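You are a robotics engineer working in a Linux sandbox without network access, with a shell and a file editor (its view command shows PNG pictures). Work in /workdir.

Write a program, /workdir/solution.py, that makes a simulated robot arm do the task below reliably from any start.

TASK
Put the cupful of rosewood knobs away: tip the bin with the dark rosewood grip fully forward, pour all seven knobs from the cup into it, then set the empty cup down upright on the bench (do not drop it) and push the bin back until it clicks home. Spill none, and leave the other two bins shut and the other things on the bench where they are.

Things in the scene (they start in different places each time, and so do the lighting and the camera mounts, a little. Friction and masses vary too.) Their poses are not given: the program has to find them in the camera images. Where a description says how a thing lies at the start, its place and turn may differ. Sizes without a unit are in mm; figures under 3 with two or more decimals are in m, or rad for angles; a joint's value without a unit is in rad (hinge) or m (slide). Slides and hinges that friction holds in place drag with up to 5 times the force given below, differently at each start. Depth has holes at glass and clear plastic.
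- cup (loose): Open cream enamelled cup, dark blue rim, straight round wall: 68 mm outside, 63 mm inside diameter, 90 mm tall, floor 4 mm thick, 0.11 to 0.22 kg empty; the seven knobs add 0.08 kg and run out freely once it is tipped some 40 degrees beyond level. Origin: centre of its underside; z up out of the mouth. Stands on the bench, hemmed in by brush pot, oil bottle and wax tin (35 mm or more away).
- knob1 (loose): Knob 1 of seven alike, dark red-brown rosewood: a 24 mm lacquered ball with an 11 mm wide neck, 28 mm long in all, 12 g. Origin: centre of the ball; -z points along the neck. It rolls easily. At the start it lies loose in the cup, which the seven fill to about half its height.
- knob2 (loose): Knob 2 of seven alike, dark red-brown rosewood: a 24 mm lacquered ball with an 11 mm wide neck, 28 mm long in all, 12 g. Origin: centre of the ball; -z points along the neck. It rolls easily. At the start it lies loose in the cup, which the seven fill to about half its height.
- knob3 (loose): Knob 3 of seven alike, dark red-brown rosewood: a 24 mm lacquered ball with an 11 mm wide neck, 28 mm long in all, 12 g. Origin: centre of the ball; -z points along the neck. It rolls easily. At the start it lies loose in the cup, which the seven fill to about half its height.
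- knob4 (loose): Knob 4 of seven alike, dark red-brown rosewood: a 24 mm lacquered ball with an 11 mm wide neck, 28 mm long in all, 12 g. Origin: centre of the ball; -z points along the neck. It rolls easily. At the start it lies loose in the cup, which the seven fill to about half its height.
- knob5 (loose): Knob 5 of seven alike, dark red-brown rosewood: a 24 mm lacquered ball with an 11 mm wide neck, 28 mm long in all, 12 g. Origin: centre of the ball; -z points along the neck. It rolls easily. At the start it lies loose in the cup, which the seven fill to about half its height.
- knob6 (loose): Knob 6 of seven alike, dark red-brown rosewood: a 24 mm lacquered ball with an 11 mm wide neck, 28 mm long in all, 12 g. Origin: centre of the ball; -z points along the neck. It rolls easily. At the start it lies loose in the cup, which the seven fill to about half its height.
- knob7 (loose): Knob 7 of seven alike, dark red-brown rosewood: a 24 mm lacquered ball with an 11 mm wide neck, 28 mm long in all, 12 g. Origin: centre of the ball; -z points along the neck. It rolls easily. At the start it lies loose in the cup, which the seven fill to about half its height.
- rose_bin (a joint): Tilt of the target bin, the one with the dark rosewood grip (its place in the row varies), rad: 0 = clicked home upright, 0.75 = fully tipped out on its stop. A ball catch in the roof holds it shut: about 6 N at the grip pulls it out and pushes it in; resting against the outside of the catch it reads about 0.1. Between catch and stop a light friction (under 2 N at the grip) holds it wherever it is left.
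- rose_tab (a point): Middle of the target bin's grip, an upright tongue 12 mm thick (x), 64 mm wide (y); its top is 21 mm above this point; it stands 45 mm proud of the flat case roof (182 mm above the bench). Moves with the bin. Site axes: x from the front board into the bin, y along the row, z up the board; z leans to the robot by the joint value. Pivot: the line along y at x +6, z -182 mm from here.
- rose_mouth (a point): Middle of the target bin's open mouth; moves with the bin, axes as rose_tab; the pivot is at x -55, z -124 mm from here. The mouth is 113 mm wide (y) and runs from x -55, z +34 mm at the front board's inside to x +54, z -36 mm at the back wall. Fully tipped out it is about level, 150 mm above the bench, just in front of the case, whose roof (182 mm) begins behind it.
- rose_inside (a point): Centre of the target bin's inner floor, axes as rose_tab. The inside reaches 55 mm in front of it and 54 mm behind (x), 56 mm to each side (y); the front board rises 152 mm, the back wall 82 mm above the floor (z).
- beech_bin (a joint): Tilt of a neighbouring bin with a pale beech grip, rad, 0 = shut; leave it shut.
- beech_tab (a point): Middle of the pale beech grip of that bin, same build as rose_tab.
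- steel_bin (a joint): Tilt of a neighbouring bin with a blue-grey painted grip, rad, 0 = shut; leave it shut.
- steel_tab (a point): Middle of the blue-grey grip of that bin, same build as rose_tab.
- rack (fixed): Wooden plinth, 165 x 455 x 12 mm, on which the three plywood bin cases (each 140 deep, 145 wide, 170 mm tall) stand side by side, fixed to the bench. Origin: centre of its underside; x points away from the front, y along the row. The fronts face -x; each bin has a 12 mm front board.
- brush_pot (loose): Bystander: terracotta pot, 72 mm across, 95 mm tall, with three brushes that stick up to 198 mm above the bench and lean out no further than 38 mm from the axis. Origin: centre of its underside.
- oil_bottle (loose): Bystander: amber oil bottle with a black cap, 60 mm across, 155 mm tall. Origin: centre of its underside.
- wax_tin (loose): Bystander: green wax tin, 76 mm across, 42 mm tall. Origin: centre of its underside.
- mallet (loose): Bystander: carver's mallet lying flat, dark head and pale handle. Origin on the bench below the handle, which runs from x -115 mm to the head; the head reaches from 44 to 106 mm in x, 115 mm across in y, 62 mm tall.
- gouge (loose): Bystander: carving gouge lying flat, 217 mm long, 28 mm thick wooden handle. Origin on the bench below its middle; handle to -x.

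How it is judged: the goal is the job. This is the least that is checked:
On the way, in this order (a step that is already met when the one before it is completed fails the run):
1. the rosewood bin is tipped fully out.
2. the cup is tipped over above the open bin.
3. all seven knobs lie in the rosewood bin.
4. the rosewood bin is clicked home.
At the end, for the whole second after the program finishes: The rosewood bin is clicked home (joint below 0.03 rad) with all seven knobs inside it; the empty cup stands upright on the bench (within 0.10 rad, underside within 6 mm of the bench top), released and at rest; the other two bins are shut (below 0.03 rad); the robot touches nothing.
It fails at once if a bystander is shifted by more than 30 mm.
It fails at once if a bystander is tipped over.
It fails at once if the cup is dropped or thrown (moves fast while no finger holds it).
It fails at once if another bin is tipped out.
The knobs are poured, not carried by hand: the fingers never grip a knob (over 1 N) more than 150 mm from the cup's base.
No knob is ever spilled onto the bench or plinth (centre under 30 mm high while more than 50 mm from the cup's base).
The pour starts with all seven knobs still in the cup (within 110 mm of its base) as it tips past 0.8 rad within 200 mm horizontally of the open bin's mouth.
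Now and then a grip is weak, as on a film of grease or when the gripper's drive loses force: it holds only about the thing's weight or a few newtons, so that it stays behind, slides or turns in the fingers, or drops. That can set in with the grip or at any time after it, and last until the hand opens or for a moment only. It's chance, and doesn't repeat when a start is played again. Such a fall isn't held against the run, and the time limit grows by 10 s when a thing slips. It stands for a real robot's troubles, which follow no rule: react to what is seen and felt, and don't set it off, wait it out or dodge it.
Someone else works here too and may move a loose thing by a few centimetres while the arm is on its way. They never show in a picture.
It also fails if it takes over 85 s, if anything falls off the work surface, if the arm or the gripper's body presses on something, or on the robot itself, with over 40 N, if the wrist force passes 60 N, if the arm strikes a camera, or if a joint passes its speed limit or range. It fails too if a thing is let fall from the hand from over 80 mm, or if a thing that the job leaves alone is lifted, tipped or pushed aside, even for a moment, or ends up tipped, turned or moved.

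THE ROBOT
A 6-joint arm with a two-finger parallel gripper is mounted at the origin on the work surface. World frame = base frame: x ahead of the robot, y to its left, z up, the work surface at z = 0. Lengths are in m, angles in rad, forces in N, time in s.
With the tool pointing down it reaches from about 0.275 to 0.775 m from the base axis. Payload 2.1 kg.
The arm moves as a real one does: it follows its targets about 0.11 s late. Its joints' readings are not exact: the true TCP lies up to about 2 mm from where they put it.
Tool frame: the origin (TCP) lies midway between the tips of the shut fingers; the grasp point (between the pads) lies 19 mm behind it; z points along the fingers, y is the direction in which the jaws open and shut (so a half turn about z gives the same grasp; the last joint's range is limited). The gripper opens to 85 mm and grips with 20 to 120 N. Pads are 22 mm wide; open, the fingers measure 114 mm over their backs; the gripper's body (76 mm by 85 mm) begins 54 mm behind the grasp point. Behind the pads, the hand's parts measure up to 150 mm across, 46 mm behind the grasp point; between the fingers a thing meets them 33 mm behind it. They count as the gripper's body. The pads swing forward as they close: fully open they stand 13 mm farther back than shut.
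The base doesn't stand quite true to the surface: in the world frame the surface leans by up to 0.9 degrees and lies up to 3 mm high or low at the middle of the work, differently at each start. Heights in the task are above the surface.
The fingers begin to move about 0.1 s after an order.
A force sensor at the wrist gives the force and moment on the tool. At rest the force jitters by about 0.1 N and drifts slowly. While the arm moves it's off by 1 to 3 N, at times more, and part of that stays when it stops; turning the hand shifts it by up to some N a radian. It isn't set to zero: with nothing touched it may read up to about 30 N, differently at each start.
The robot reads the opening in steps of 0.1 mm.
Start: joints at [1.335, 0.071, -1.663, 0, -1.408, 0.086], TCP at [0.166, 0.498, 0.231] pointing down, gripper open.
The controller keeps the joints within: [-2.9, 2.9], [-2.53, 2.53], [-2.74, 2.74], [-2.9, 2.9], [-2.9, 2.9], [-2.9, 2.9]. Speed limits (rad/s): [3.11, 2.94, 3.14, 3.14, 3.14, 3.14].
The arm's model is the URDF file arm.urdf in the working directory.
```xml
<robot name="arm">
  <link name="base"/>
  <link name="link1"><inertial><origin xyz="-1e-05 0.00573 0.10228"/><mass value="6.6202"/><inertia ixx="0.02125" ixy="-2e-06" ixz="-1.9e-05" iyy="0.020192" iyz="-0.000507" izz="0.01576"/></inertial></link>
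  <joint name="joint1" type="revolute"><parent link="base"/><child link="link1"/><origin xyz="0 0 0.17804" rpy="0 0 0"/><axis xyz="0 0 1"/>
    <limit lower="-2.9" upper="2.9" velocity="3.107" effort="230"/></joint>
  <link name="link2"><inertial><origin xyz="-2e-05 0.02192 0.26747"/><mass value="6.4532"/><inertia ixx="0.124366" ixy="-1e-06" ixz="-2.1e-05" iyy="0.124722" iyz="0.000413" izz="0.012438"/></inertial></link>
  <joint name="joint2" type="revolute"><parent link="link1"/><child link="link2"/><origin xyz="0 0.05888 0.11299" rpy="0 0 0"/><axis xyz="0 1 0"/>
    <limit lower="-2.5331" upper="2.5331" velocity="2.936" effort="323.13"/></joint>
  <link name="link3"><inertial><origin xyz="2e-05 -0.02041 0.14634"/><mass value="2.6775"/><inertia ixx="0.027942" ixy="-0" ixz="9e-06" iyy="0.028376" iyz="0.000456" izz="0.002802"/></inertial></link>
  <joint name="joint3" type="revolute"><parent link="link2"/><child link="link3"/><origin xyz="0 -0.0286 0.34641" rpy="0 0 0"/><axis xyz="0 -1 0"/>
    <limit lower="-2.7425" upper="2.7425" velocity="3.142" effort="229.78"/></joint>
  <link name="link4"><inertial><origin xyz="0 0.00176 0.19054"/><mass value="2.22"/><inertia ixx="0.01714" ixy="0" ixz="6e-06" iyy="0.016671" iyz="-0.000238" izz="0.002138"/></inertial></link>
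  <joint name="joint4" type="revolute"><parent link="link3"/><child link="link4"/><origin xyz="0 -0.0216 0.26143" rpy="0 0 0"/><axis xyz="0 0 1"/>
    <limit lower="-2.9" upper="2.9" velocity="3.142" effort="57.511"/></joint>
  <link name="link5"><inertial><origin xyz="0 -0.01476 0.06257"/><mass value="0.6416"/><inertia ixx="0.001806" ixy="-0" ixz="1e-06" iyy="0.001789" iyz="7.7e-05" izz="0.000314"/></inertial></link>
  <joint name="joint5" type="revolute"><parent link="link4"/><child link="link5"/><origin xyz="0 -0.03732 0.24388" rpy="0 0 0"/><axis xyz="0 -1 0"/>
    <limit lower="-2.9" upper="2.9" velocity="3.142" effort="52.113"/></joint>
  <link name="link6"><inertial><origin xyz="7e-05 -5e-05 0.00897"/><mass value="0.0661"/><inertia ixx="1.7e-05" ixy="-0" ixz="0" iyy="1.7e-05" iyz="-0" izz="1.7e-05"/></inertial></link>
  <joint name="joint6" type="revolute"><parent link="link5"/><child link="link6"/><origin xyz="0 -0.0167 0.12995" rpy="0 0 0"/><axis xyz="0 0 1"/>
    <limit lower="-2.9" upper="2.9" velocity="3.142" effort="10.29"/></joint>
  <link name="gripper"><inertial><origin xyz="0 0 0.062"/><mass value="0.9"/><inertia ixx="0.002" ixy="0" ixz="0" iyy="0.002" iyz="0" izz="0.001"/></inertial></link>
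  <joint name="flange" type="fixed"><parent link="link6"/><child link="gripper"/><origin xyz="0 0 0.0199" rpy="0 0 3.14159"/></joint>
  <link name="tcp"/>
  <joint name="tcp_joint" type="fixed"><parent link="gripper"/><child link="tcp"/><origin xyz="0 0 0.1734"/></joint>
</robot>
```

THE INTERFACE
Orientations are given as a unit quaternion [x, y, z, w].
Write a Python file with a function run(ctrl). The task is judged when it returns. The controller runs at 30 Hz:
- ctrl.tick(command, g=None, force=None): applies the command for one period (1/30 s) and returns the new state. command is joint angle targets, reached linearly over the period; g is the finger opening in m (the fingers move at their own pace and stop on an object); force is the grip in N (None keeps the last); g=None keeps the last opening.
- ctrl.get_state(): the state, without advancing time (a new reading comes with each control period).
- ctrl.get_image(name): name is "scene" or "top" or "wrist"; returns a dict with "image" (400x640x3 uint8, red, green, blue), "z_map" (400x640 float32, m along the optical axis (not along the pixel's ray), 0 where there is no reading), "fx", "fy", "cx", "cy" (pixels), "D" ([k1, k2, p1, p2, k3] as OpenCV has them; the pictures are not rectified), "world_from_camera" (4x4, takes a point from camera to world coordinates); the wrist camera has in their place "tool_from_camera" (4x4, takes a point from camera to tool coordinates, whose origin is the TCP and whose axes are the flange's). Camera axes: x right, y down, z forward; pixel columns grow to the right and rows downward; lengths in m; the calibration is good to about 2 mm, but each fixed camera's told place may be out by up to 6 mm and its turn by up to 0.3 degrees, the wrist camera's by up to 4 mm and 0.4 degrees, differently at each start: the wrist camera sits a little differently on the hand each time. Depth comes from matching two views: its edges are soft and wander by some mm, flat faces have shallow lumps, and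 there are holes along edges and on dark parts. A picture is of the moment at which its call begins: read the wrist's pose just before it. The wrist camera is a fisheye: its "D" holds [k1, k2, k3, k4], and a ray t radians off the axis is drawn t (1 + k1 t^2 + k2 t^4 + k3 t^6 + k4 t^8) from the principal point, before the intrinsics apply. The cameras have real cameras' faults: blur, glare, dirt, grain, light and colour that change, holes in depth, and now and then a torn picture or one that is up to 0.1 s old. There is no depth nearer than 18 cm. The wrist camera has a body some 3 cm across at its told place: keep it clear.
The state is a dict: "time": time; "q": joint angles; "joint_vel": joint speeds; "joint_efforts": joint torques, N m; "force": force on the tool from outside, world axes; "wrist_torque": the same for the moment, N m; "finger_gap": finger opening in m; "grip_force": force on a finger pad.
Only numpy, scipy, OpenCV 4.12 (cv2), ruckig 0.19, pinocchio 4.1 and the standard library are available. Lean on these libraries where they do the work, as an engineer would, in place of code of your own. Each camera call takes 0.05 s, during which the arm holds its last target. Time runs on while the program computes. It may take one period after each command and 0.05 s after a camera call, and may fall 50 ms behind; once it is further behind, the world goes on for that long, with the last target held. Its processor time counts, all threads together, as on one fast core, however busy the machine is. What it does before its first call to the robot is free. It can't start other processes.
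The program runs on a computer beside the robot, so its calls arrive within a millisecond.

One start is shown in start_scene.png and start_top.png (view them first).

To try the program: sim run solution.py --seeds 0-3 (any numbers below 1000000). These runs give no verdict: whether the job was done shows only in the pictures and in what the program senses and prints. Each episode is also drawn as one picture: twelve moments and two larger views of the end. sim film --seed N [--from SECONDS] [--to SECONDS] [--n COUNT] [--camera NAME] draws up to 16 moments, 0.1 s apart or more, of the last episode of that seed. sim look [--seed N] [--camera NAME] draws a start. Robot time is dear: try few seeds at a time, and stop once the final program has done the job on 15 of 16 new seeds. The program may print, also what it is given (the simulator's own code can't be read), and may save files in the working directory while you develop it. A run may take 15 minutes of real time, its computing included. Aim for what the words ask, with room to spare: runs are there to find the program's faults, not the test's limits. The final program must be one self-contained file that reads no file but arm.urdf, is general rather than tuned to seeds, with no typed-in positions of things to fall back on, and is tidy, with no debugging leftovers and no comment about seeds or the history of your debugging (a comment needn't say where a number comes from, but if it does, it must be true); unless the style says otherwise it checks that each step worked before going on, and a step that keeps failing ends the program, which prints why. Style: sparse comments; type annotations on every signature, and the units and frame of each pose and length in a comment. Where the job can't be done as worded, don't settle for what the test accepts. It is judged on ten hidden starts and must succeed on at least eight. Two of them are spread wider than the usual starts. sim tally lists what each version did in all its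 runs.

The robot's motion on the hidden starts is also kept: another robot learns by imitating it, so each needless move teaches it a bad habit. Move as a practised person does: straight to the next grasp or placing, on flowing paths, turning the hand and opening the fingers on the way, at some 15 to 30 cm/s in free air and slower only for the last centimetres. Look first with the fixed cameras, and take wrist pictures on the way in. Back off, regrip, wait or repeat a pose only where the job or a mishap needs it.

View /workdir/start_scene.png

View /workdir/start_top.png

```bash
cd /workdir; ls -la; cat arm.urdf | head -50; sim --help; sim run --help; nproc; python3 -c "import matplotlib; print('mpl')"
```

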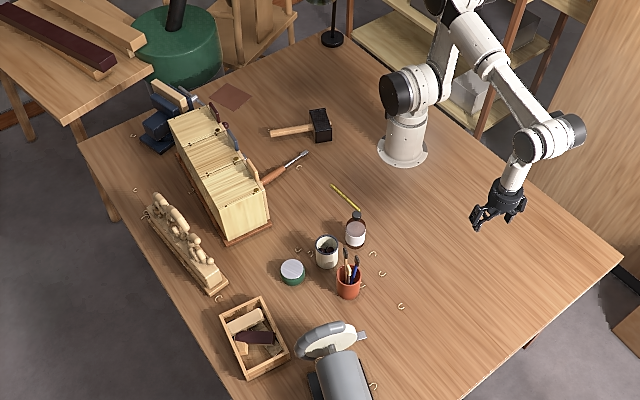

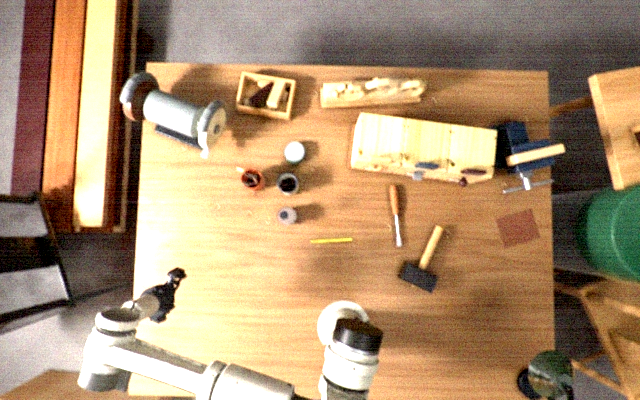

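```text
total 900
drwxr-xr-x  3 agent agent   4096 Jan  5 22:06 .
drwxr-xr-x 23 root  root    4096 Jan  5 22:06 ..
-rw-r--r--  1 agent agent   3038 Jan  1  1970 arm.urdf
drwxr-xr-x  2 agent agent   4096 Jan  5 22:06 pics
-rw-r--r--  1 agent agent 413364 Jan  1  1970 start_scene.png
-rw-r--r--  1 agent agent 489498 Jan  1  1970 start_top.png
<robot name="arm">
  <link name="base"/>
  <link name="link1"><inertial><origin xyz="-1e-05 0.00573 0.10228"/><mass value="6.6202"/><inertia ixx="0.02125" ixy="-2e-06" ixz="-1.9e-05" iyy="0.020192" iyz="-0.000507" izz="0.01576"/></inertial></link>
  <joint name="joint1" type="revolute"><parent link="base"/><child link="link1"/><origin xyz="0 0 0.17804" rpy="0 0 0"/><axis xyz="0 0 1"/>
    <limit lower="-2.9" upper="2.9" velocity="3.107" effort="230"/></joint>
  <link name="link2"><inertial><origin xyz="-2e-05 0.02192 0.26747"/><mass value="6.4532"/><inertia ixx="0.124366" ixy="-1e-06" ixz="-2.1e-05" iyy="0.124722" iyz="0.000413" izz="0.012438"/></inertial></link>
  <joint name="joint2" type="revolute"><parent link="link1"/><child link="link2"/><origin xyz="0 0.05888 0.11299" rpy="0 0 0"/><axis xyz="0 1 0"/>
    <limit lower="-2.5331" upper="2.5331" velocity="2.936" effort="323.13"/></joint>
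  <link name="link3"><inertial><origin xyz="2e-05 -0.02041 0.14634"/><mass value="2.6775"/><inertia ixx="0.027942" ixy="-0" ixz="9e-06" iyy="0.028376" iyz="0.000456" izz="0.002802"/></inertial></link>
  <joint name="joint3" type="revolute"><parent link="link2"/><child link="link3"/><origin xyz="0 -0.0286 0.34641" rpy="0 0 0"/><axis xyz="0 -1 0"/>
    <limit lower="-2.7425" upper="2.7425" velocity="3.142" effort="229.78"/></joint>
  <link name="link4"><inertial><origin xyz="0 0.00176 0.19054"/><mass value="2.22"/><inertia ixx="0.01714" ixy="0" ixz="6e-06" iyy="0.016671" iyz="-0.000238" izz="0.002138"/></inertial></link>
  <joint name="joint4" type="revolute"><parent link="link3"/><child link="link4"/><origin xyz="0 -0.0216 0.26143" rpy="0 0 0"/><axis xyz="0 0 1"/>
    <limit lower="-2.9" upper="2.9" velocity="3.142" effort="57.511"/></joint>
  <link name="link5"><inertial><origin xyz="0 -0.01476 0.06257"/><mass value="0.6416"/><inertia ixx="0.001806" ixy="-0" ixz="1e-06" iyy="0.001789" iyz="7.7e-05" izz="0.000314"/></inertial></link>
  <joint name="joint5" type="revolute"><parent link="link4"/><child link="link5"/><origin xyz="0 -0.03732 0.24388" rpy="0 0 0"/><axis xyz="0 -1 0"/>
    <limit lower="-2.9" upper="2.9" velocity="3.142" effort="52.113"/></joint>
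  <link name="link6"><inertial><origin xyz="7e-05 -5e-05 0.00897"/><mass value="0.0661"/><inertia ixx="1.7e-05" ixy="-0" ixz="0" iyy="1.7e-05" iyz="-0" izz="1.7e-05"/></inertial></link>
  <joint name="joint6" type="revolute"><parent link="link5"/><child link="link6"/><origin xyz="0 -0.0167 0.12995" rpy="0 0 0"/><axis xyz="0 0 1"/>
    <limit lower="-2.9" upper="2.9" velocity="3.142" effort="10.29"/></joint>
  <link name="gripper"><inertial><origin xyz="0 0 0.062"/><mass value="0.9"/><inertia ixx="0.002" ixy="0" ixz="0" iyy="0.002" iyz="0" izz="0.001"/></inertial></link>
  <joint name="flange" type="fixed"><parent link="link6"/><child link="gripper"/><origin xyz="0 0 0.0199" rpy="0 0 3.14159"/></joint>
  <link name="tcp"/>
  <joint name="tcp_joint" type="fixed"><parent link="gripper"/><child link="tcp"/><origin xyz="0 0 0.1734"/></joint>
</robot>usage: sim [-h] {run,look,film,tally} ...

positional arguments:
  {run,look,film,tally}

options:
  -h, --help            show this help message and exit
usage: sim run [-h] [--seeds SEEDS] [--film] program

positional arguments:
  program

options:
  -h, --help     show this help message and exit
  --seeds SEEDS
  --film
4
Traceback (most recent call last):
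  File "<string>", line 1, in <module>
    import matplotlib; print('mpl')
    ^^^^^^^^^^^^^^^^^
ModuleNotFoundError: No module named 'matplotlib'
```

```bash
cd /workdir; mkdir -p data; cat > cap.py <<'E'
import pickle, os, time
def run(ctrl):
    d={'state':ctrl.get_state()}
    for n in ('scene','top'):
        d[n]=[ctrl.get_image(n) for _ in range(3)]
    d['wrist']=[ctrl.get_image('wrist')]
    k=str(abs(hash(float(d['top'][0]['world_from_camera'][0][3])))%100000)
    pickle.dump(d,open(f'data/c{k}.pkl','wb'))
    print('KEY',k, ctrl.get_state())
E
time sim run cap.py --seeds 0-7; ls data pics; sim look --help; sim film --help
```

```text
seed 0: ran (1.65 s)
  peaks (forces smoothed over 0.04 s; joint_speed as a share of its limit): {'wrist_N': 0.03, 'joint_speed': 0.0}
  printed:
    KEY 32224 {'time': 0.35, 'q': array([ 1.33550006e+00,  7.09526327e-02, -1.66330462e+00,  6.95608659e-05,
           -1.40770600e+00,  8.64987766e-02]), 'joint_vel': array([-0.0005107 ,  0.00046948, -0.00120253, -0.00038297, -0.00098286,
            0.00020178]), 'joint_efforts': array([-2.70928693e-02, -2.44974404e+01,  2.39495226e+01, -7.78969861e-01,
           -1.14814820e-02, -1.10926731e-03]), 'force': array([  3.52457347,   6.79416024, -10.94061884]), 'wrist_torque': array([ 0.15174635, -0.20371   , -0.06122671]), 'grip_force': 0.0, 'finger_gap': 0.08539999999999999}
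seed 1: ran (1.65 s)
  peaks (forces smoothed over 0.04 s; joint_speed as a share of its limit): {'wrist_N': 0.03, 'joint_speed': 0.0}
  printed:
    KEY 40096 {'time': 0.35, 'q': array([ 1.33550605e+00,  7.06057154e-02, -1.66330669e+00,  7.32691075e-05,
           -1.40771102e+00,  8.64996772e-02]), 'joint_vel': array([-0.00021921, -0.00070601,  0.00070889, -0.00157535,  0.00018205,
           -0.00072375]), 'joint_efforts': array([-3.23329153e-01, -2.78503680e+01,  2.40094894e+01, -8.04129648e-01,
            2.16009165e-02, -3.55348039e-03]), 'force': array([ 0.9106761 , -6.08125938, -2.61015943]), 'wrist_torque': array([-0.06251022,  0.01652453, -0.08355363]), 'grip_force': 0.0, 'finger_gap': 0.08539999999999999}
seed 2: ran (1.65 s)
  peaks (forces smoothed over 0.04 s; joint_speed as a share of its limit): {'wrist_N': 0.02, 'joint_speed': 0.0}
  printed:
    KEY 67936 {'time': 0.35, 'q': array([ 1.33549889e+00,  7.06046665e-02, -1.66330663e+00,  7.23921629e-05,
           -1.40770396e+00,  8.64979191e-02]), 'joint_vel': array([ 0.00167092, -0.00074572,  0.00034646, -0.00087503, -0.00074817,
            0.00209791]), 'joint_efforts': array([ 5.08346225e-02, -2.83295362e+01,  2.39280453e+01, -7.77827703e-01,
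           -2.16758320e-02,  9.89622919e-04]), 'force': array([-0.15910606, -2.5749142 , -9.41940746]), 'wrist_torque': array([ 0.07632948,  0.13950246, -0.0347454 ]), 'grip_force': 0.0, 'finger_gap': 0.08539999999999999}
seed 3: ran (1.65 s)
  peaks (forces smoothed over 0.04 s; joint_speed as a share of its limit): {'wrist_N': 0.03, 'joint_speed': 0.0}
  printed:
    KEY 43104 {'time': 0.35, 'q': array([ 1.33549539e+00,  7.06052488e-02, -1.66330656e+00,  6.83220005e-05,
           -1.40770477e+00,  8.64978907e-02]), 'joint_vel': array([ 0.00085285, -0.00038113, -0.00066966,  0.00110292,  0.00167022,
           -0.00088375]), 'joint_efforts': array([ 3.50867044e-01, -2.82252872e+01,  2.39425038e+01, -7.45508415e-01,
           -7.17281156e-03,  9.57762860e-03]), 'force': array([3.03081797, 0.0087053 , 0.33662076]), 'wrist_torque': array([-0.00164567, -0.0401908 , -0.02423089]), 'grip_force': 0.0, 'finger_gap': 0.08539999999999999}
seed 4: ran (1.65 s)
  peaks (forces smoothed over 0.04 s; joint_speed as a share of its limit): {'wrist_N': 0.04, 'joint_speed': 0.0}
  printed:
    KEY 15360 {'time': 0.35, 'q': array([ 1.33550427e+00,  7.06069324e-02, -1.66330610e+00,  7.32709872e-05,
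           -1.40771018e+00,  8.65000058e-02]), 'joint_vel': array([-7.93451334e-05,  7.58903516e-04, -4.79628677e-04,  1.28250658e-04,
           -3.10587925e-03,  8.47555164e-04]), 'joint_efforts': array([-2.29121015e-01, -2.78165673e+01,  2.40120075e+01, -7.95458989e-01,
            1.83665478e-02,  3.73624235e-03]), 'force': array([-7.86480053, -0.58475952, -2.28867517]), 'wrist_torque': array([-0.00052531,  0.23598007, -0.09711994]), 'grip_force': 0.0, 'finger_gap': 0.08539999999999999}
seed 5: ran (1.65 s)
  peaks (forces smoothed over 0.04 s; joint_speed as a share of its limit): {'wrist_N': 0.03, 'joint_speed': 0.0}
  printed:
    KEY 54944 {'time': 0.35, 'q': array([ 1.33550021e+00,  7.06057333e-02, -1.66330792e+00,  6.74742982e-05,
           -1.40770440e+00,  8.65008462e-02]), 'joint_vel': array([-0.00061621, -0.00022441,  0.0001223 ,  0.0012289 , -0.00129303,
            0.0008863 ]), 'joint_efforts': array([-1.75811745e-02, -2.83896682e+01,  2.39178108e+01, -7.87789072e-01,
           -2.96781154e-02,  5.48319519e-04]), 'force': array([ 1.45606662, -7.61777642, -1.43756783]), 'wrist_torque': array([-0.4564115 , -0.13698074,  0.31873991]), 'grip_force': 0.0, 'finger_gap': 0.08539999999999999}
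seed 6: ran (1.65 s)
  peaks (forces smoothed over 0.04 s; joint_speed as a share of its limit): {'wrist_N': 0.02, 'joint_speed': 0.0}
  printed:
    KEY 17696 {'time': 0.35, 'q': array([ 1.33550567e+00,  7.06048670e-02, -1.66374723e+00,  7.16124564e-05,
           -1.40770890e+00,  8.65011427e-02]), 'joint_vel': array([-0.00093377,  0.00046923, -0.0006556 , -0.0002047 ,  0.0011138 ,
           -0.00043842]), 'joint_efforts': array([-2.78722339e-01, -2.79681775e+01,  2.13854877e+01, -7.99232085e-01,
            3.28020694e-03,  1.73567450e-03]), 'force': array([-3.45159887,  8.7087074 ,  0.81265418]), 'wrist_torque': array([0.22973245, 0.08014053, 0.07814278]), 'grip_force': 0.0, 'finger_gap': 0.08539999999999999}
seed 7: ran (1.65 s)
  peaks (forces smoothed over 0.04 s; joint_speed as a share of its limit): {'wrist_N': 0.03, 'joint_speed': 0.0}
  printed:
    KEY 92096 {'time': 0.35, 'q': array([ 1.33549572e+00,  7.06064682e-02, -1.66330940e+00,  6.76243510e-05,
           -1.40770575e+00,  8.64991077e-02]), 'joint_vel': array([-0.00030037,  0.00096083,  0.00090281, -0.00018609, -0.00133566,
           -0.00092264]), 'joint_efforts': array([ 1.56796134e-01, -2.84218966e+01,  2.39155795e+01, -7.65794984e-01,
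           -2.21496294e-02, -6.41027366e-03]), 'force': array([ 2.00876818, -6.0209053 ,  0.75902847]), 'wrist_torque': array([-0.12505504, -0.02275835,  0.00774313]), 'grip_force': 0.0, 'finger_gap': 0.08539999999999999}
8 run
data:
c15360.pkl
c17696.pkl
c32224.pkl
c40096.pkl
c43104.pkl
c54944.pkl
c67936.pkl
c92096.pkl

pics:
usage: sim look [-h] [--seed SEED] [--camera CAMERA]

options:
  -h, --help       show this help message and exit
  --seed SEED
  --camera CAMERA
usage: sim film [-h] [--seed SEED] [--from START] [--to STOP] [--n N]
                [--camera CAMERA]

options:
  -h, --help       show this help message and exit
  --seed SEED
  --from START
  --to STOP
  --n N
  --camera CAMERA

real	0m17.302s
user	0m0.018s
sys	0m0.012s
```

```bash
cd /workdir; i=0; for k in 32224 40096 67936 43104 15360 54944 17696 92096; do mv data/c$k.pkl data/s$i.pkl; i=$((i+1)); done
cat > v.py <<'E'
import pickle,cv2,numpy as np
np.set_printoptions(precision=4,suppress=True)
D=[pickle.load(open(f'data/s{i}.pkl','rb')) for i in range(8)]
for n in ('scene','top','wrist'):
    print(n,{k:v for k,v in D[0][n][0].items() if k not in('image','z_map')})
    im=[d[n][0]['image'][...,::-1] for d in D]
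    cv2.imwrite(f'pics/{n}.png',np.vstack([np.hstack(im[i:i+2]) for i in range(0,8,2)]))
E
python3 v.py; ls -la . pics
```

View /workdir/pics/top.png

View /workdir/pics/scene.png

```text
scene {'fx': 513.8888888888889, 'fy': 513.8888888888889, 'cx': 319.5, 'cy': 199.5, 'D': array([0., 0., 0., 0., 0.]), 'world_from_camera': array([[-0.8206,  0.4613, -0.3373,  0.974 ],
       [ 0.5713,  0.6755, -0.4661,  0.8286],
       [ 0.0128, -0.5752, -0.8179,  1.4451],
       [ 0.    ,  0.    ,  0.    ,  1.    ]])}
top {'fx': 360.225, 'fy': 359.85833333333335, 'cx': 321.23333333333335, 'cy': 200.35000000000002, 'D': array([-0.0533,  0.0613,  0.0001,  0.0002, -0.0203]), 'world_from_camera': array([[-0.0074, -0.9974,  0.072 ,  0.3692],
       [-1.    ,  0.0078,  0.0056,  0.0562],
       [-0.0062, -0.072 , -0.9974,  1.2789],
       [ 0.    ,  0.    ,  0.    ,  1.    ]])}
wrist {'fx': 419.3, 'fy': 419.0, 'cx': 319.5, 'cy': 199.5, 'D': array([-0.012,  0.   ,  0.   ,  0.   ]), 'tool_from_camera': array([[-0.0002, -0.9637, -0.267 ,  0.0673],
       [ 1.    , -0.0001, -0.0002, -0.008 ],
       [ 0.0001, -0.267 ,  0.9637, -0.1433],
       [ 0.    ,  0.    ,  0.    ,  1.    ]])}
.:
total 912
drwxr-xr-x  4 agent agent   4096 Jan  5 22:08 .
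drwxr-xr-x 23 root  root    4096 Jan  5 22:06 ..
-rw-r--r--  1 agent agent   3038 Jan  1  1970 arm.urdf
-rw-r--r--  1 agent agent    353 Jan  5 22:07 cap.py
drwxr-xr-x  2 agent agent   4096 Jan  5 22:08 data
drwxr-xr-x  2 agent agent   4096 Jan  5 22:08 pics
-rw-r--r--  1 agent agent 413364 Jan  1  1970 start_scene.png
-rw-r--r--  1 agent agent 489498 Jan  1  1970 start_top.png
-rw-r--r--  1 agent agent    388 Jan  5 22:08 v.py

pics:
total 10960
drwxr-xr-x 2 agent agent    4096 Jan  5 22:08 .
drwxr-xr-x 4 agent agent    4096 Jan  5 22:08 ..
-rw-r--r-- 1 agent agent 4134034 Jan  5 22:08 scene.png
-rw-r--r-- 1 agent agent 3326538 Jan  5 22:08 top.png
-rw-r--r-- 1 agent agent 3745480 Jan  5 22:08 wrist.png
```

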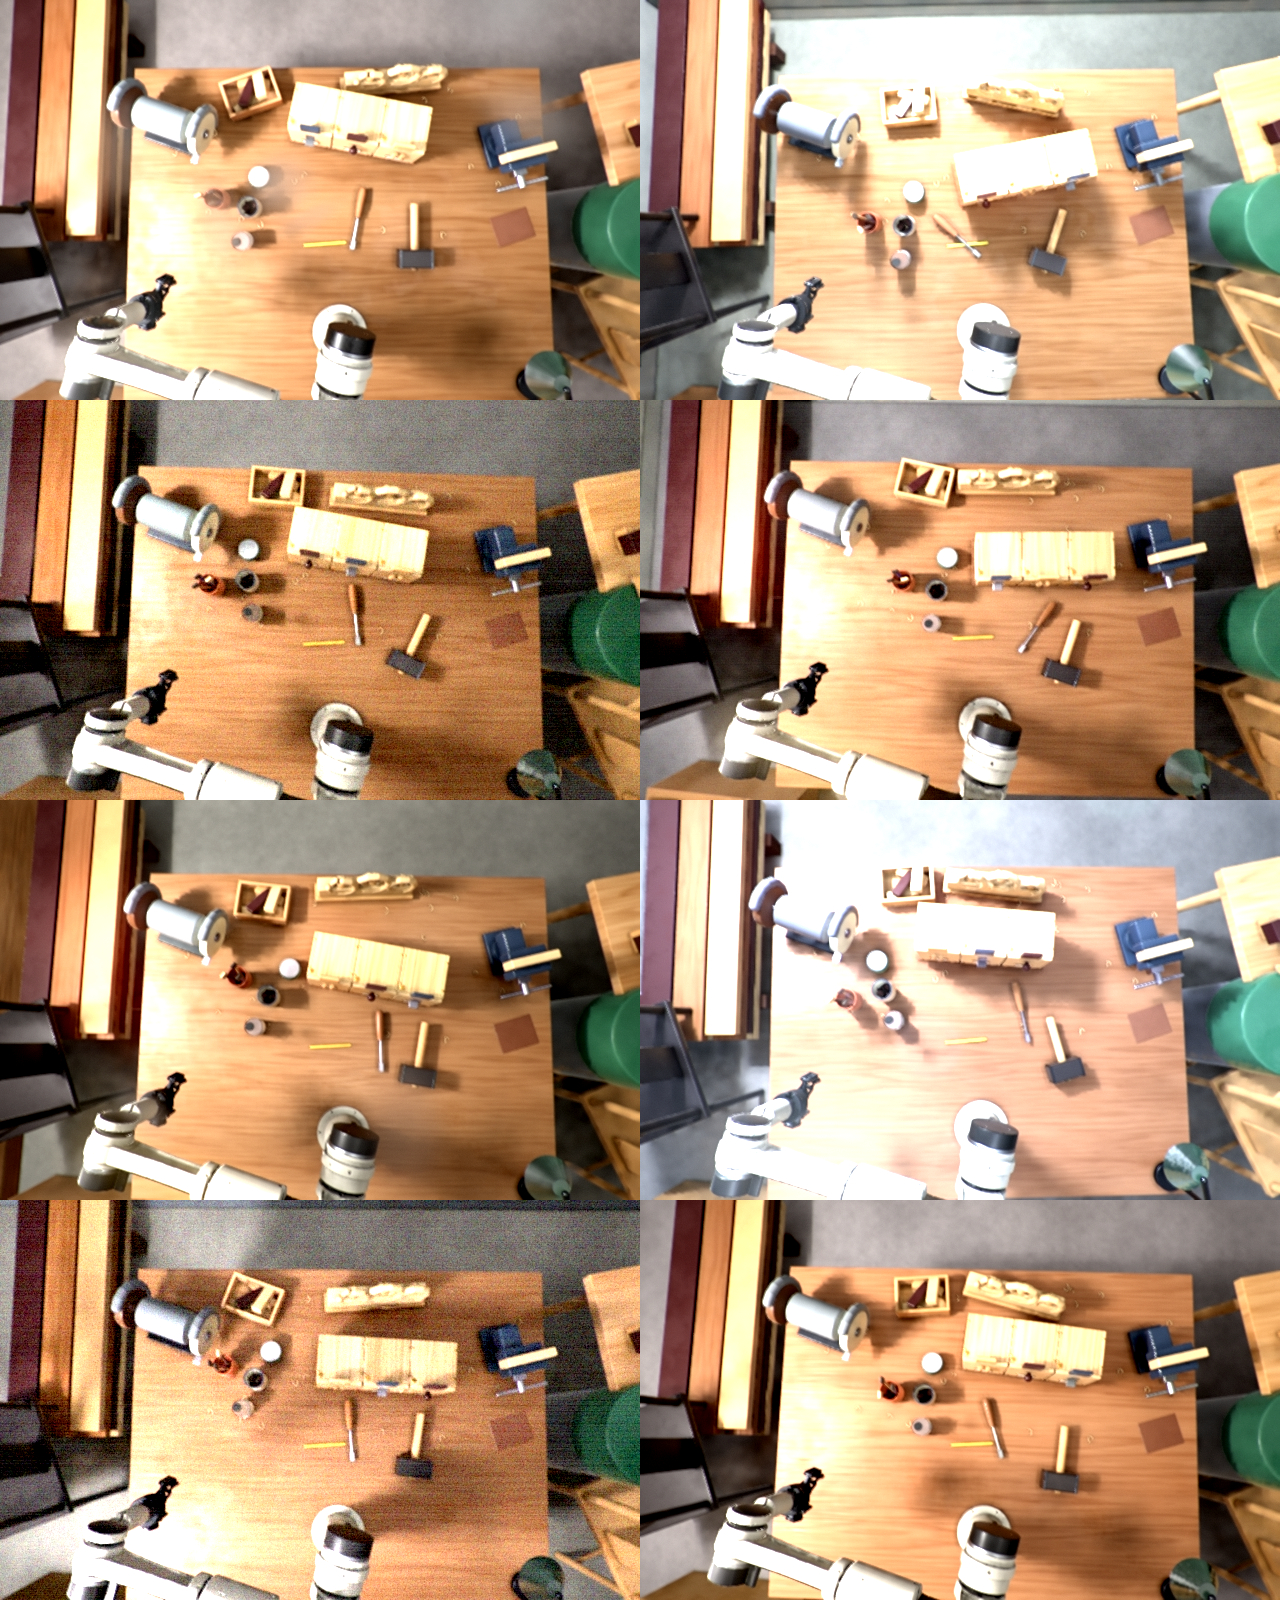

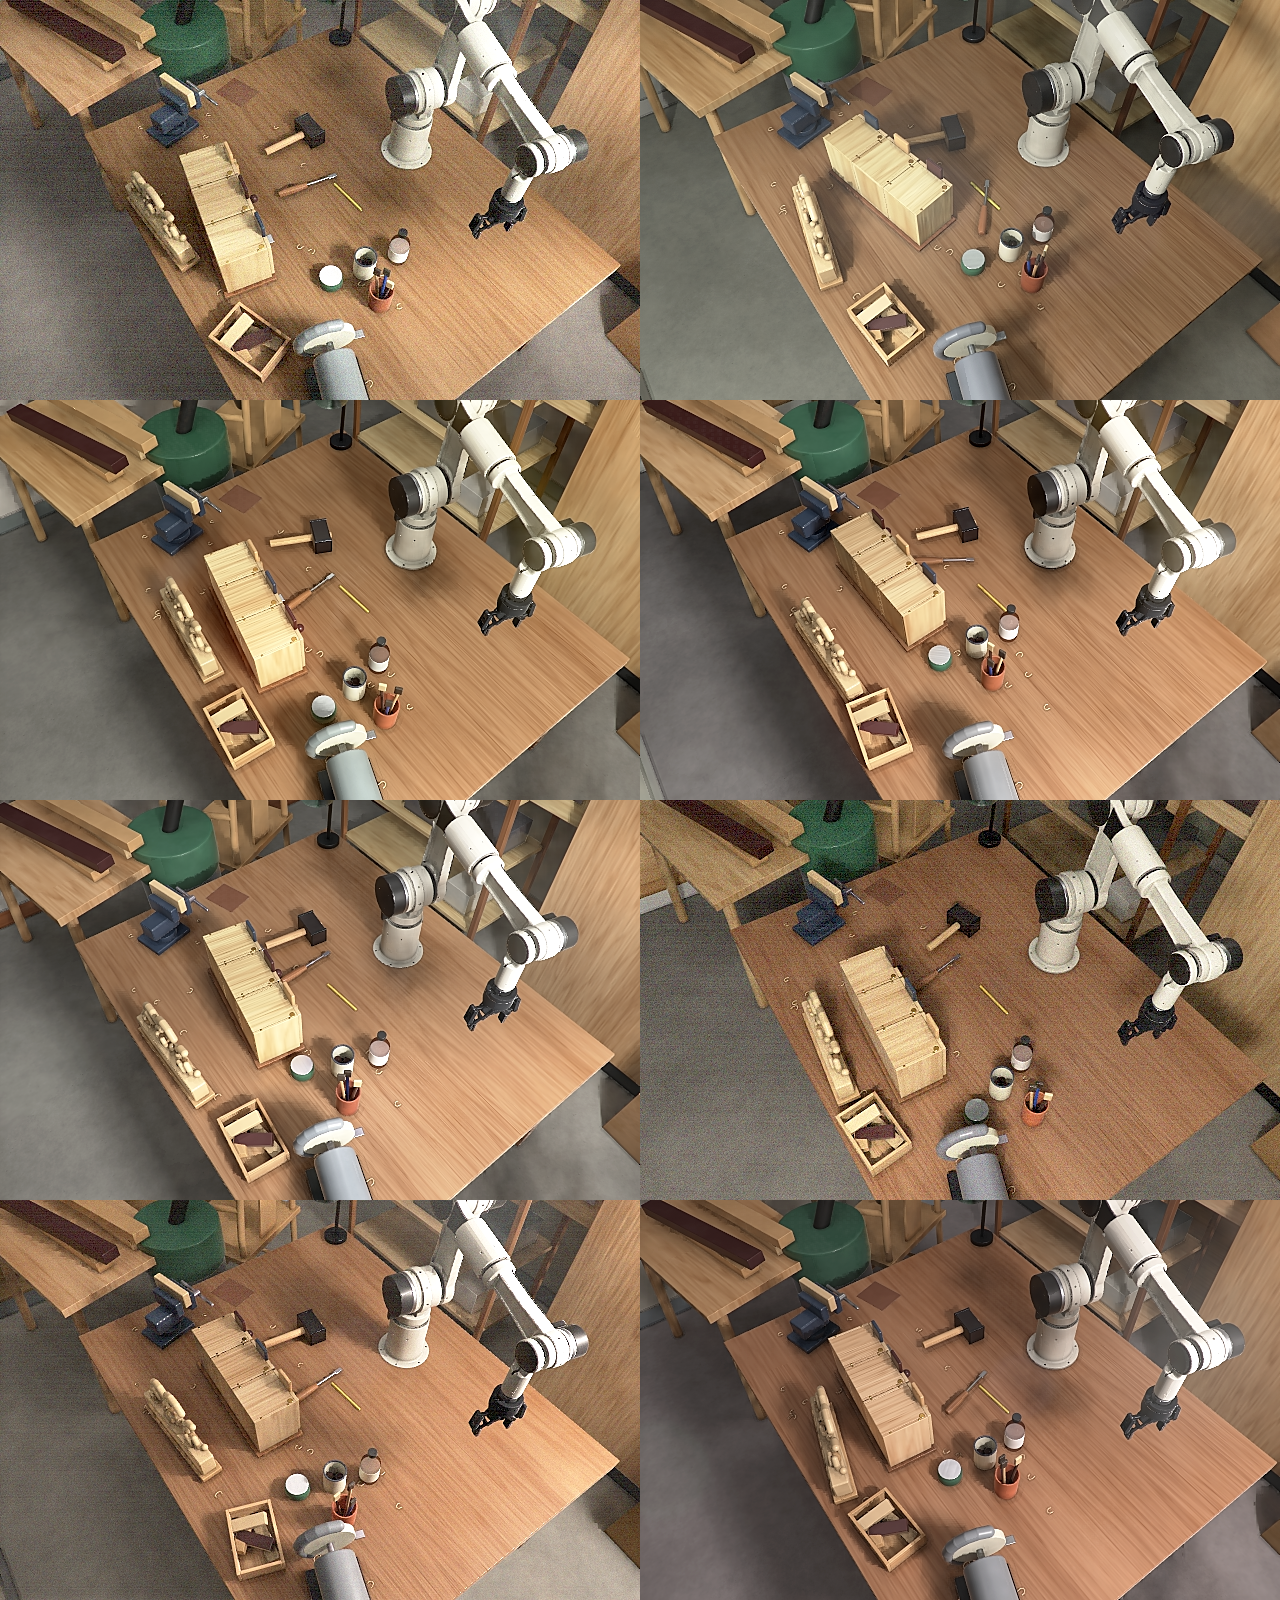

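```bash
cd /workdir; cat > u.py <<'E'
import pickle,cv2,numpy as np
np.set_printoptions(precision=4,suppress=True,linewidth=160)
def cloud(p,T=None):
    K=np.array([[p['fx'],0,p['cx']],[0,p['fy'],p['cy']],[0,0,1]])
    uv=np.stack(np.meshgrid(np.arange(640.),np.arange(400.)),-1).reshape(-1,1,2)
    if 'tool_from_camera' in p: n=cv2.fisheye.undistortPoints(uv,K,p['D']); T=T@p['tool_from_camera']
    else: n=cv2.undistortPoints(uv,K,p['D']); T=p['world_from_camera']
    r=np.concatenate([n.reshape(400,640,2),np.ones((400,640,1))],-1)*p['z_map'][...,None]
    P=r@T[:3,:3].T+T[:3,3]; P[p['z_map']<=0]=np.nan
    return P
def ortho(P,img,res=.002,x=(.15,.9),y=(-.45,.55)):
    ok=np.isfinite(P[...,0]); p=P[ok]; c=img[ok]; o=np.argsort(p[:,2]); p=p[o]; c=c[o]
    H,W=int((x[1]-x[0])/res),int((y[1]-y[0])/res)
    r=((x[1]-p[:,0])/res).astype(int); cc=((y[1]-p[:,1])/res).astype(int)
    k=(r>=0)&(r<H)&(cc>=0)&(cc<W)&(p[:,2]<.3)
    A=np.zeros((H,W,3),np.uint8);B=A.copy()
    A[r[k],cc[k]]=c[k][:,::-1]
    B[r[k],cc[k]]=cv2.applyColorMap(np.clip((p[k,2]+.01)/.25*255,0,255).astype(np.uint8)[:,None],cv2.COLORMAP_TURBO)[:,0]
    return A,B
def hcol(P):
    B=cv2.applyColorMap(np.clip((np.nan_to_num(P[...,2])+.01)/.25*255,0,255).astype(np.uint8),cv2.COLORMAP_TURBO); B[~np.isfinite(P[...,2])]=0; return B
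E
cat > v.py <<'E'
from u import *
rows=[]
for i in (0,5):
    d=pickle.load(open(f'data/s{i}.pkl','rb'))
    for n,(a,b) in (('top',(70,170)),('scene',(130,160))):
        p=d[n][0];P=cloud(p)
        rows.append(cv2.resize(np.hstack([p['image'][a:a+200,b:b+280,::-1],hcol(P)[a:a+200,b:b+280]]),None,fx=2.5,fy=2.5,interpolation=cv2.INTER_NEAREST))
cv2.imwrite('pics/a.png',np.vstack(rows))
cv2.imwrite('pics/b.png',d['wrist'][0]['image'][...,::-1])
E
python3 v.py
```

View /workdir/pics/a.png

View /workdir/pics/b.png

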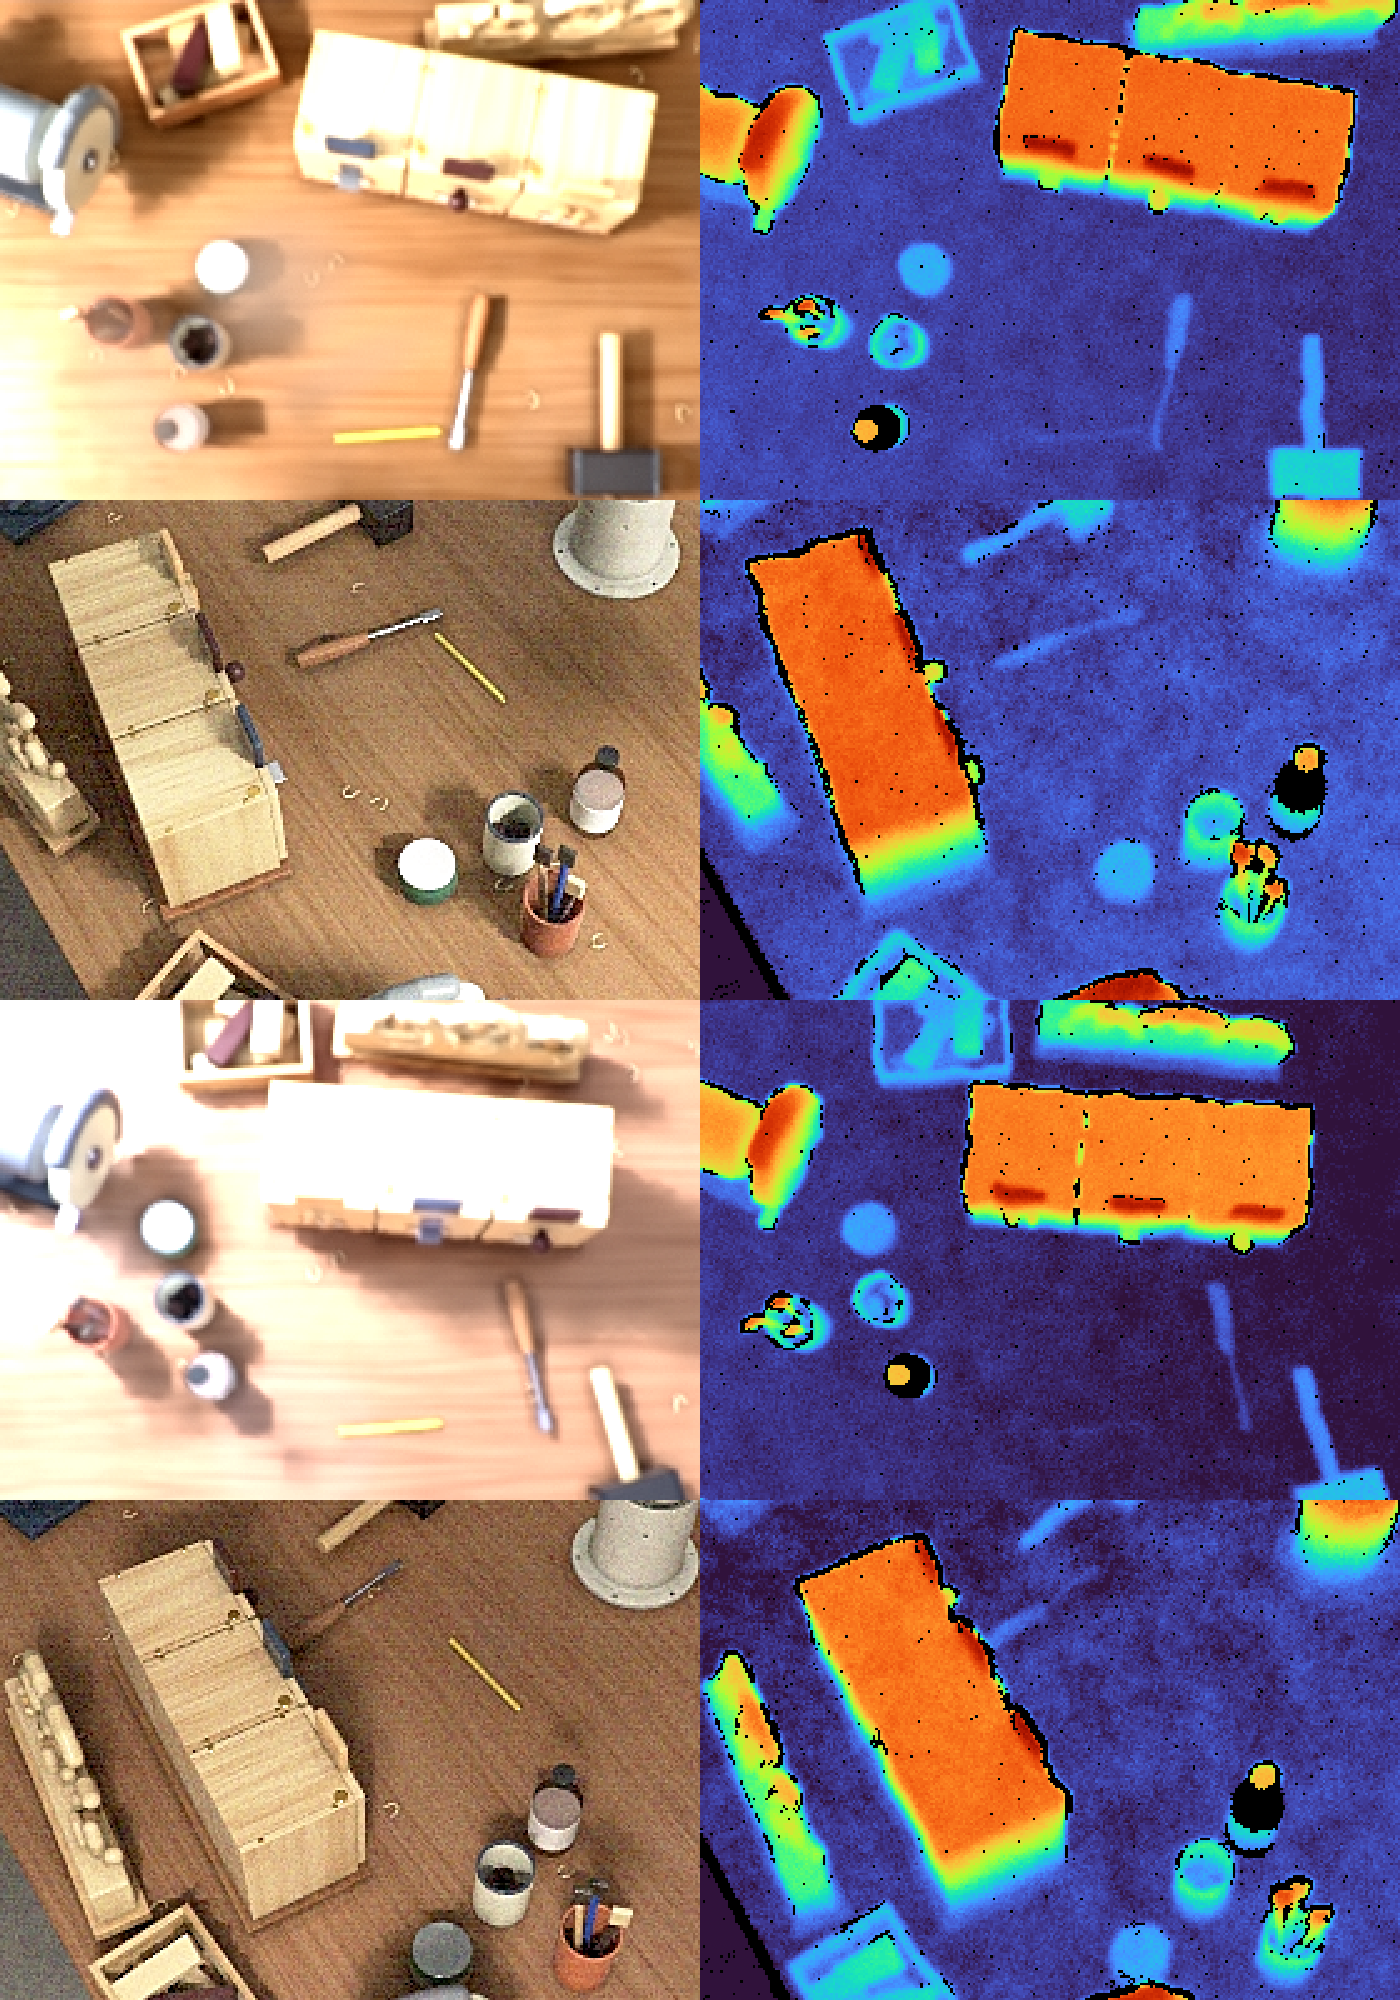

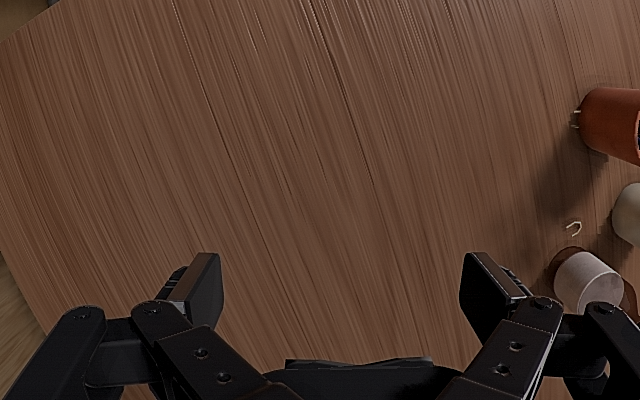

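```bash
cd /workdir; cat > v.py <<'E'
from u import *
import pinocchio as pin
m=pin.buildModelFromUrdf('arm.urdf');da=m.createData()
pts=[];cs=[]
for i in range(8):
    d=pickle.load(open(f'data/s{i}.pkl','rb'))
    for n in('top','scene'):
        P=cloud(d[n][0]);ok=(P[...,2]>.03)&(P[...,0]<.28)&(P[...,0]>-.2)&(P[...,1]>-.15)&(P[...,1]<.7);pts.append(P[ok]);cs.append(d[n][0]['image'][ok])
P=np.vstack(pts);C=np.vstack(cs)
pin.framesForwardKinematics(m,da,d['state']['q'])
print(da.oMf[m.getFrameId('tcp')])
T=da.oMi[1];L=(P-T.translation*[1,1,0])@T.rotation
J=np.array([da.oMi[i].translation for i in range(1,7)]+[da.oMf[m.getFrameId('tcp')].translation])@T.rotation
print(J)
out=[]
for a,b,oa,w in((0,2,.15,800),(1,2,.25,500),(1,0,.25,500)):
    im=np.full((800,w,3),(90,40,40),np.uint8);ob=.15 if b==0 else 0
    u=((L[:,a]+oa)*1000).astype(int);v=799-((L[:,b]+ob)*1000).astype(int);k=(u>=0)&(u<w)&(v>=0)&(v<800)
    if (a,b)==(1,2): k&=L[:,0]>.4
    im[v[k],u[k]]=np.clip(C[k][:,::-1].astype(int)+50,0,255)
    im[::-50]=(0,120,0);im[:,::50]=(0,120,0)
    for j in J: cv2.circle(im,(int((j[a]+oa)*1000),799-int((j[b]+ob)*1000)),4,(0,0,255),-1)
    out.append(im)
cv2.imwrite('pics/a.png',np.hstack(out))
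E
python3 v.py
```

View /workdir/pics/a.png

```text
  R =
    0.316281     0.948666 -8.00329e-05
    0.948666    -0.316281 -5.85397e-05
-8.08475e-05 -5.74094e-05           -1
  p = 0.166005 0.498042 0.231237

[[ 0.      0.      0.178 ]
 [ 0.      0.0589  0.291 ]
 [ 0.0244  0.0303  0.6366]
 [ 0.2824  0.0087  0.5941]
 [ 0.523  -0.0286  0.5545]
 [ 0.523  -0.0453  0.4245]
 [ 0.523  -0.0453  0.2312]]
```

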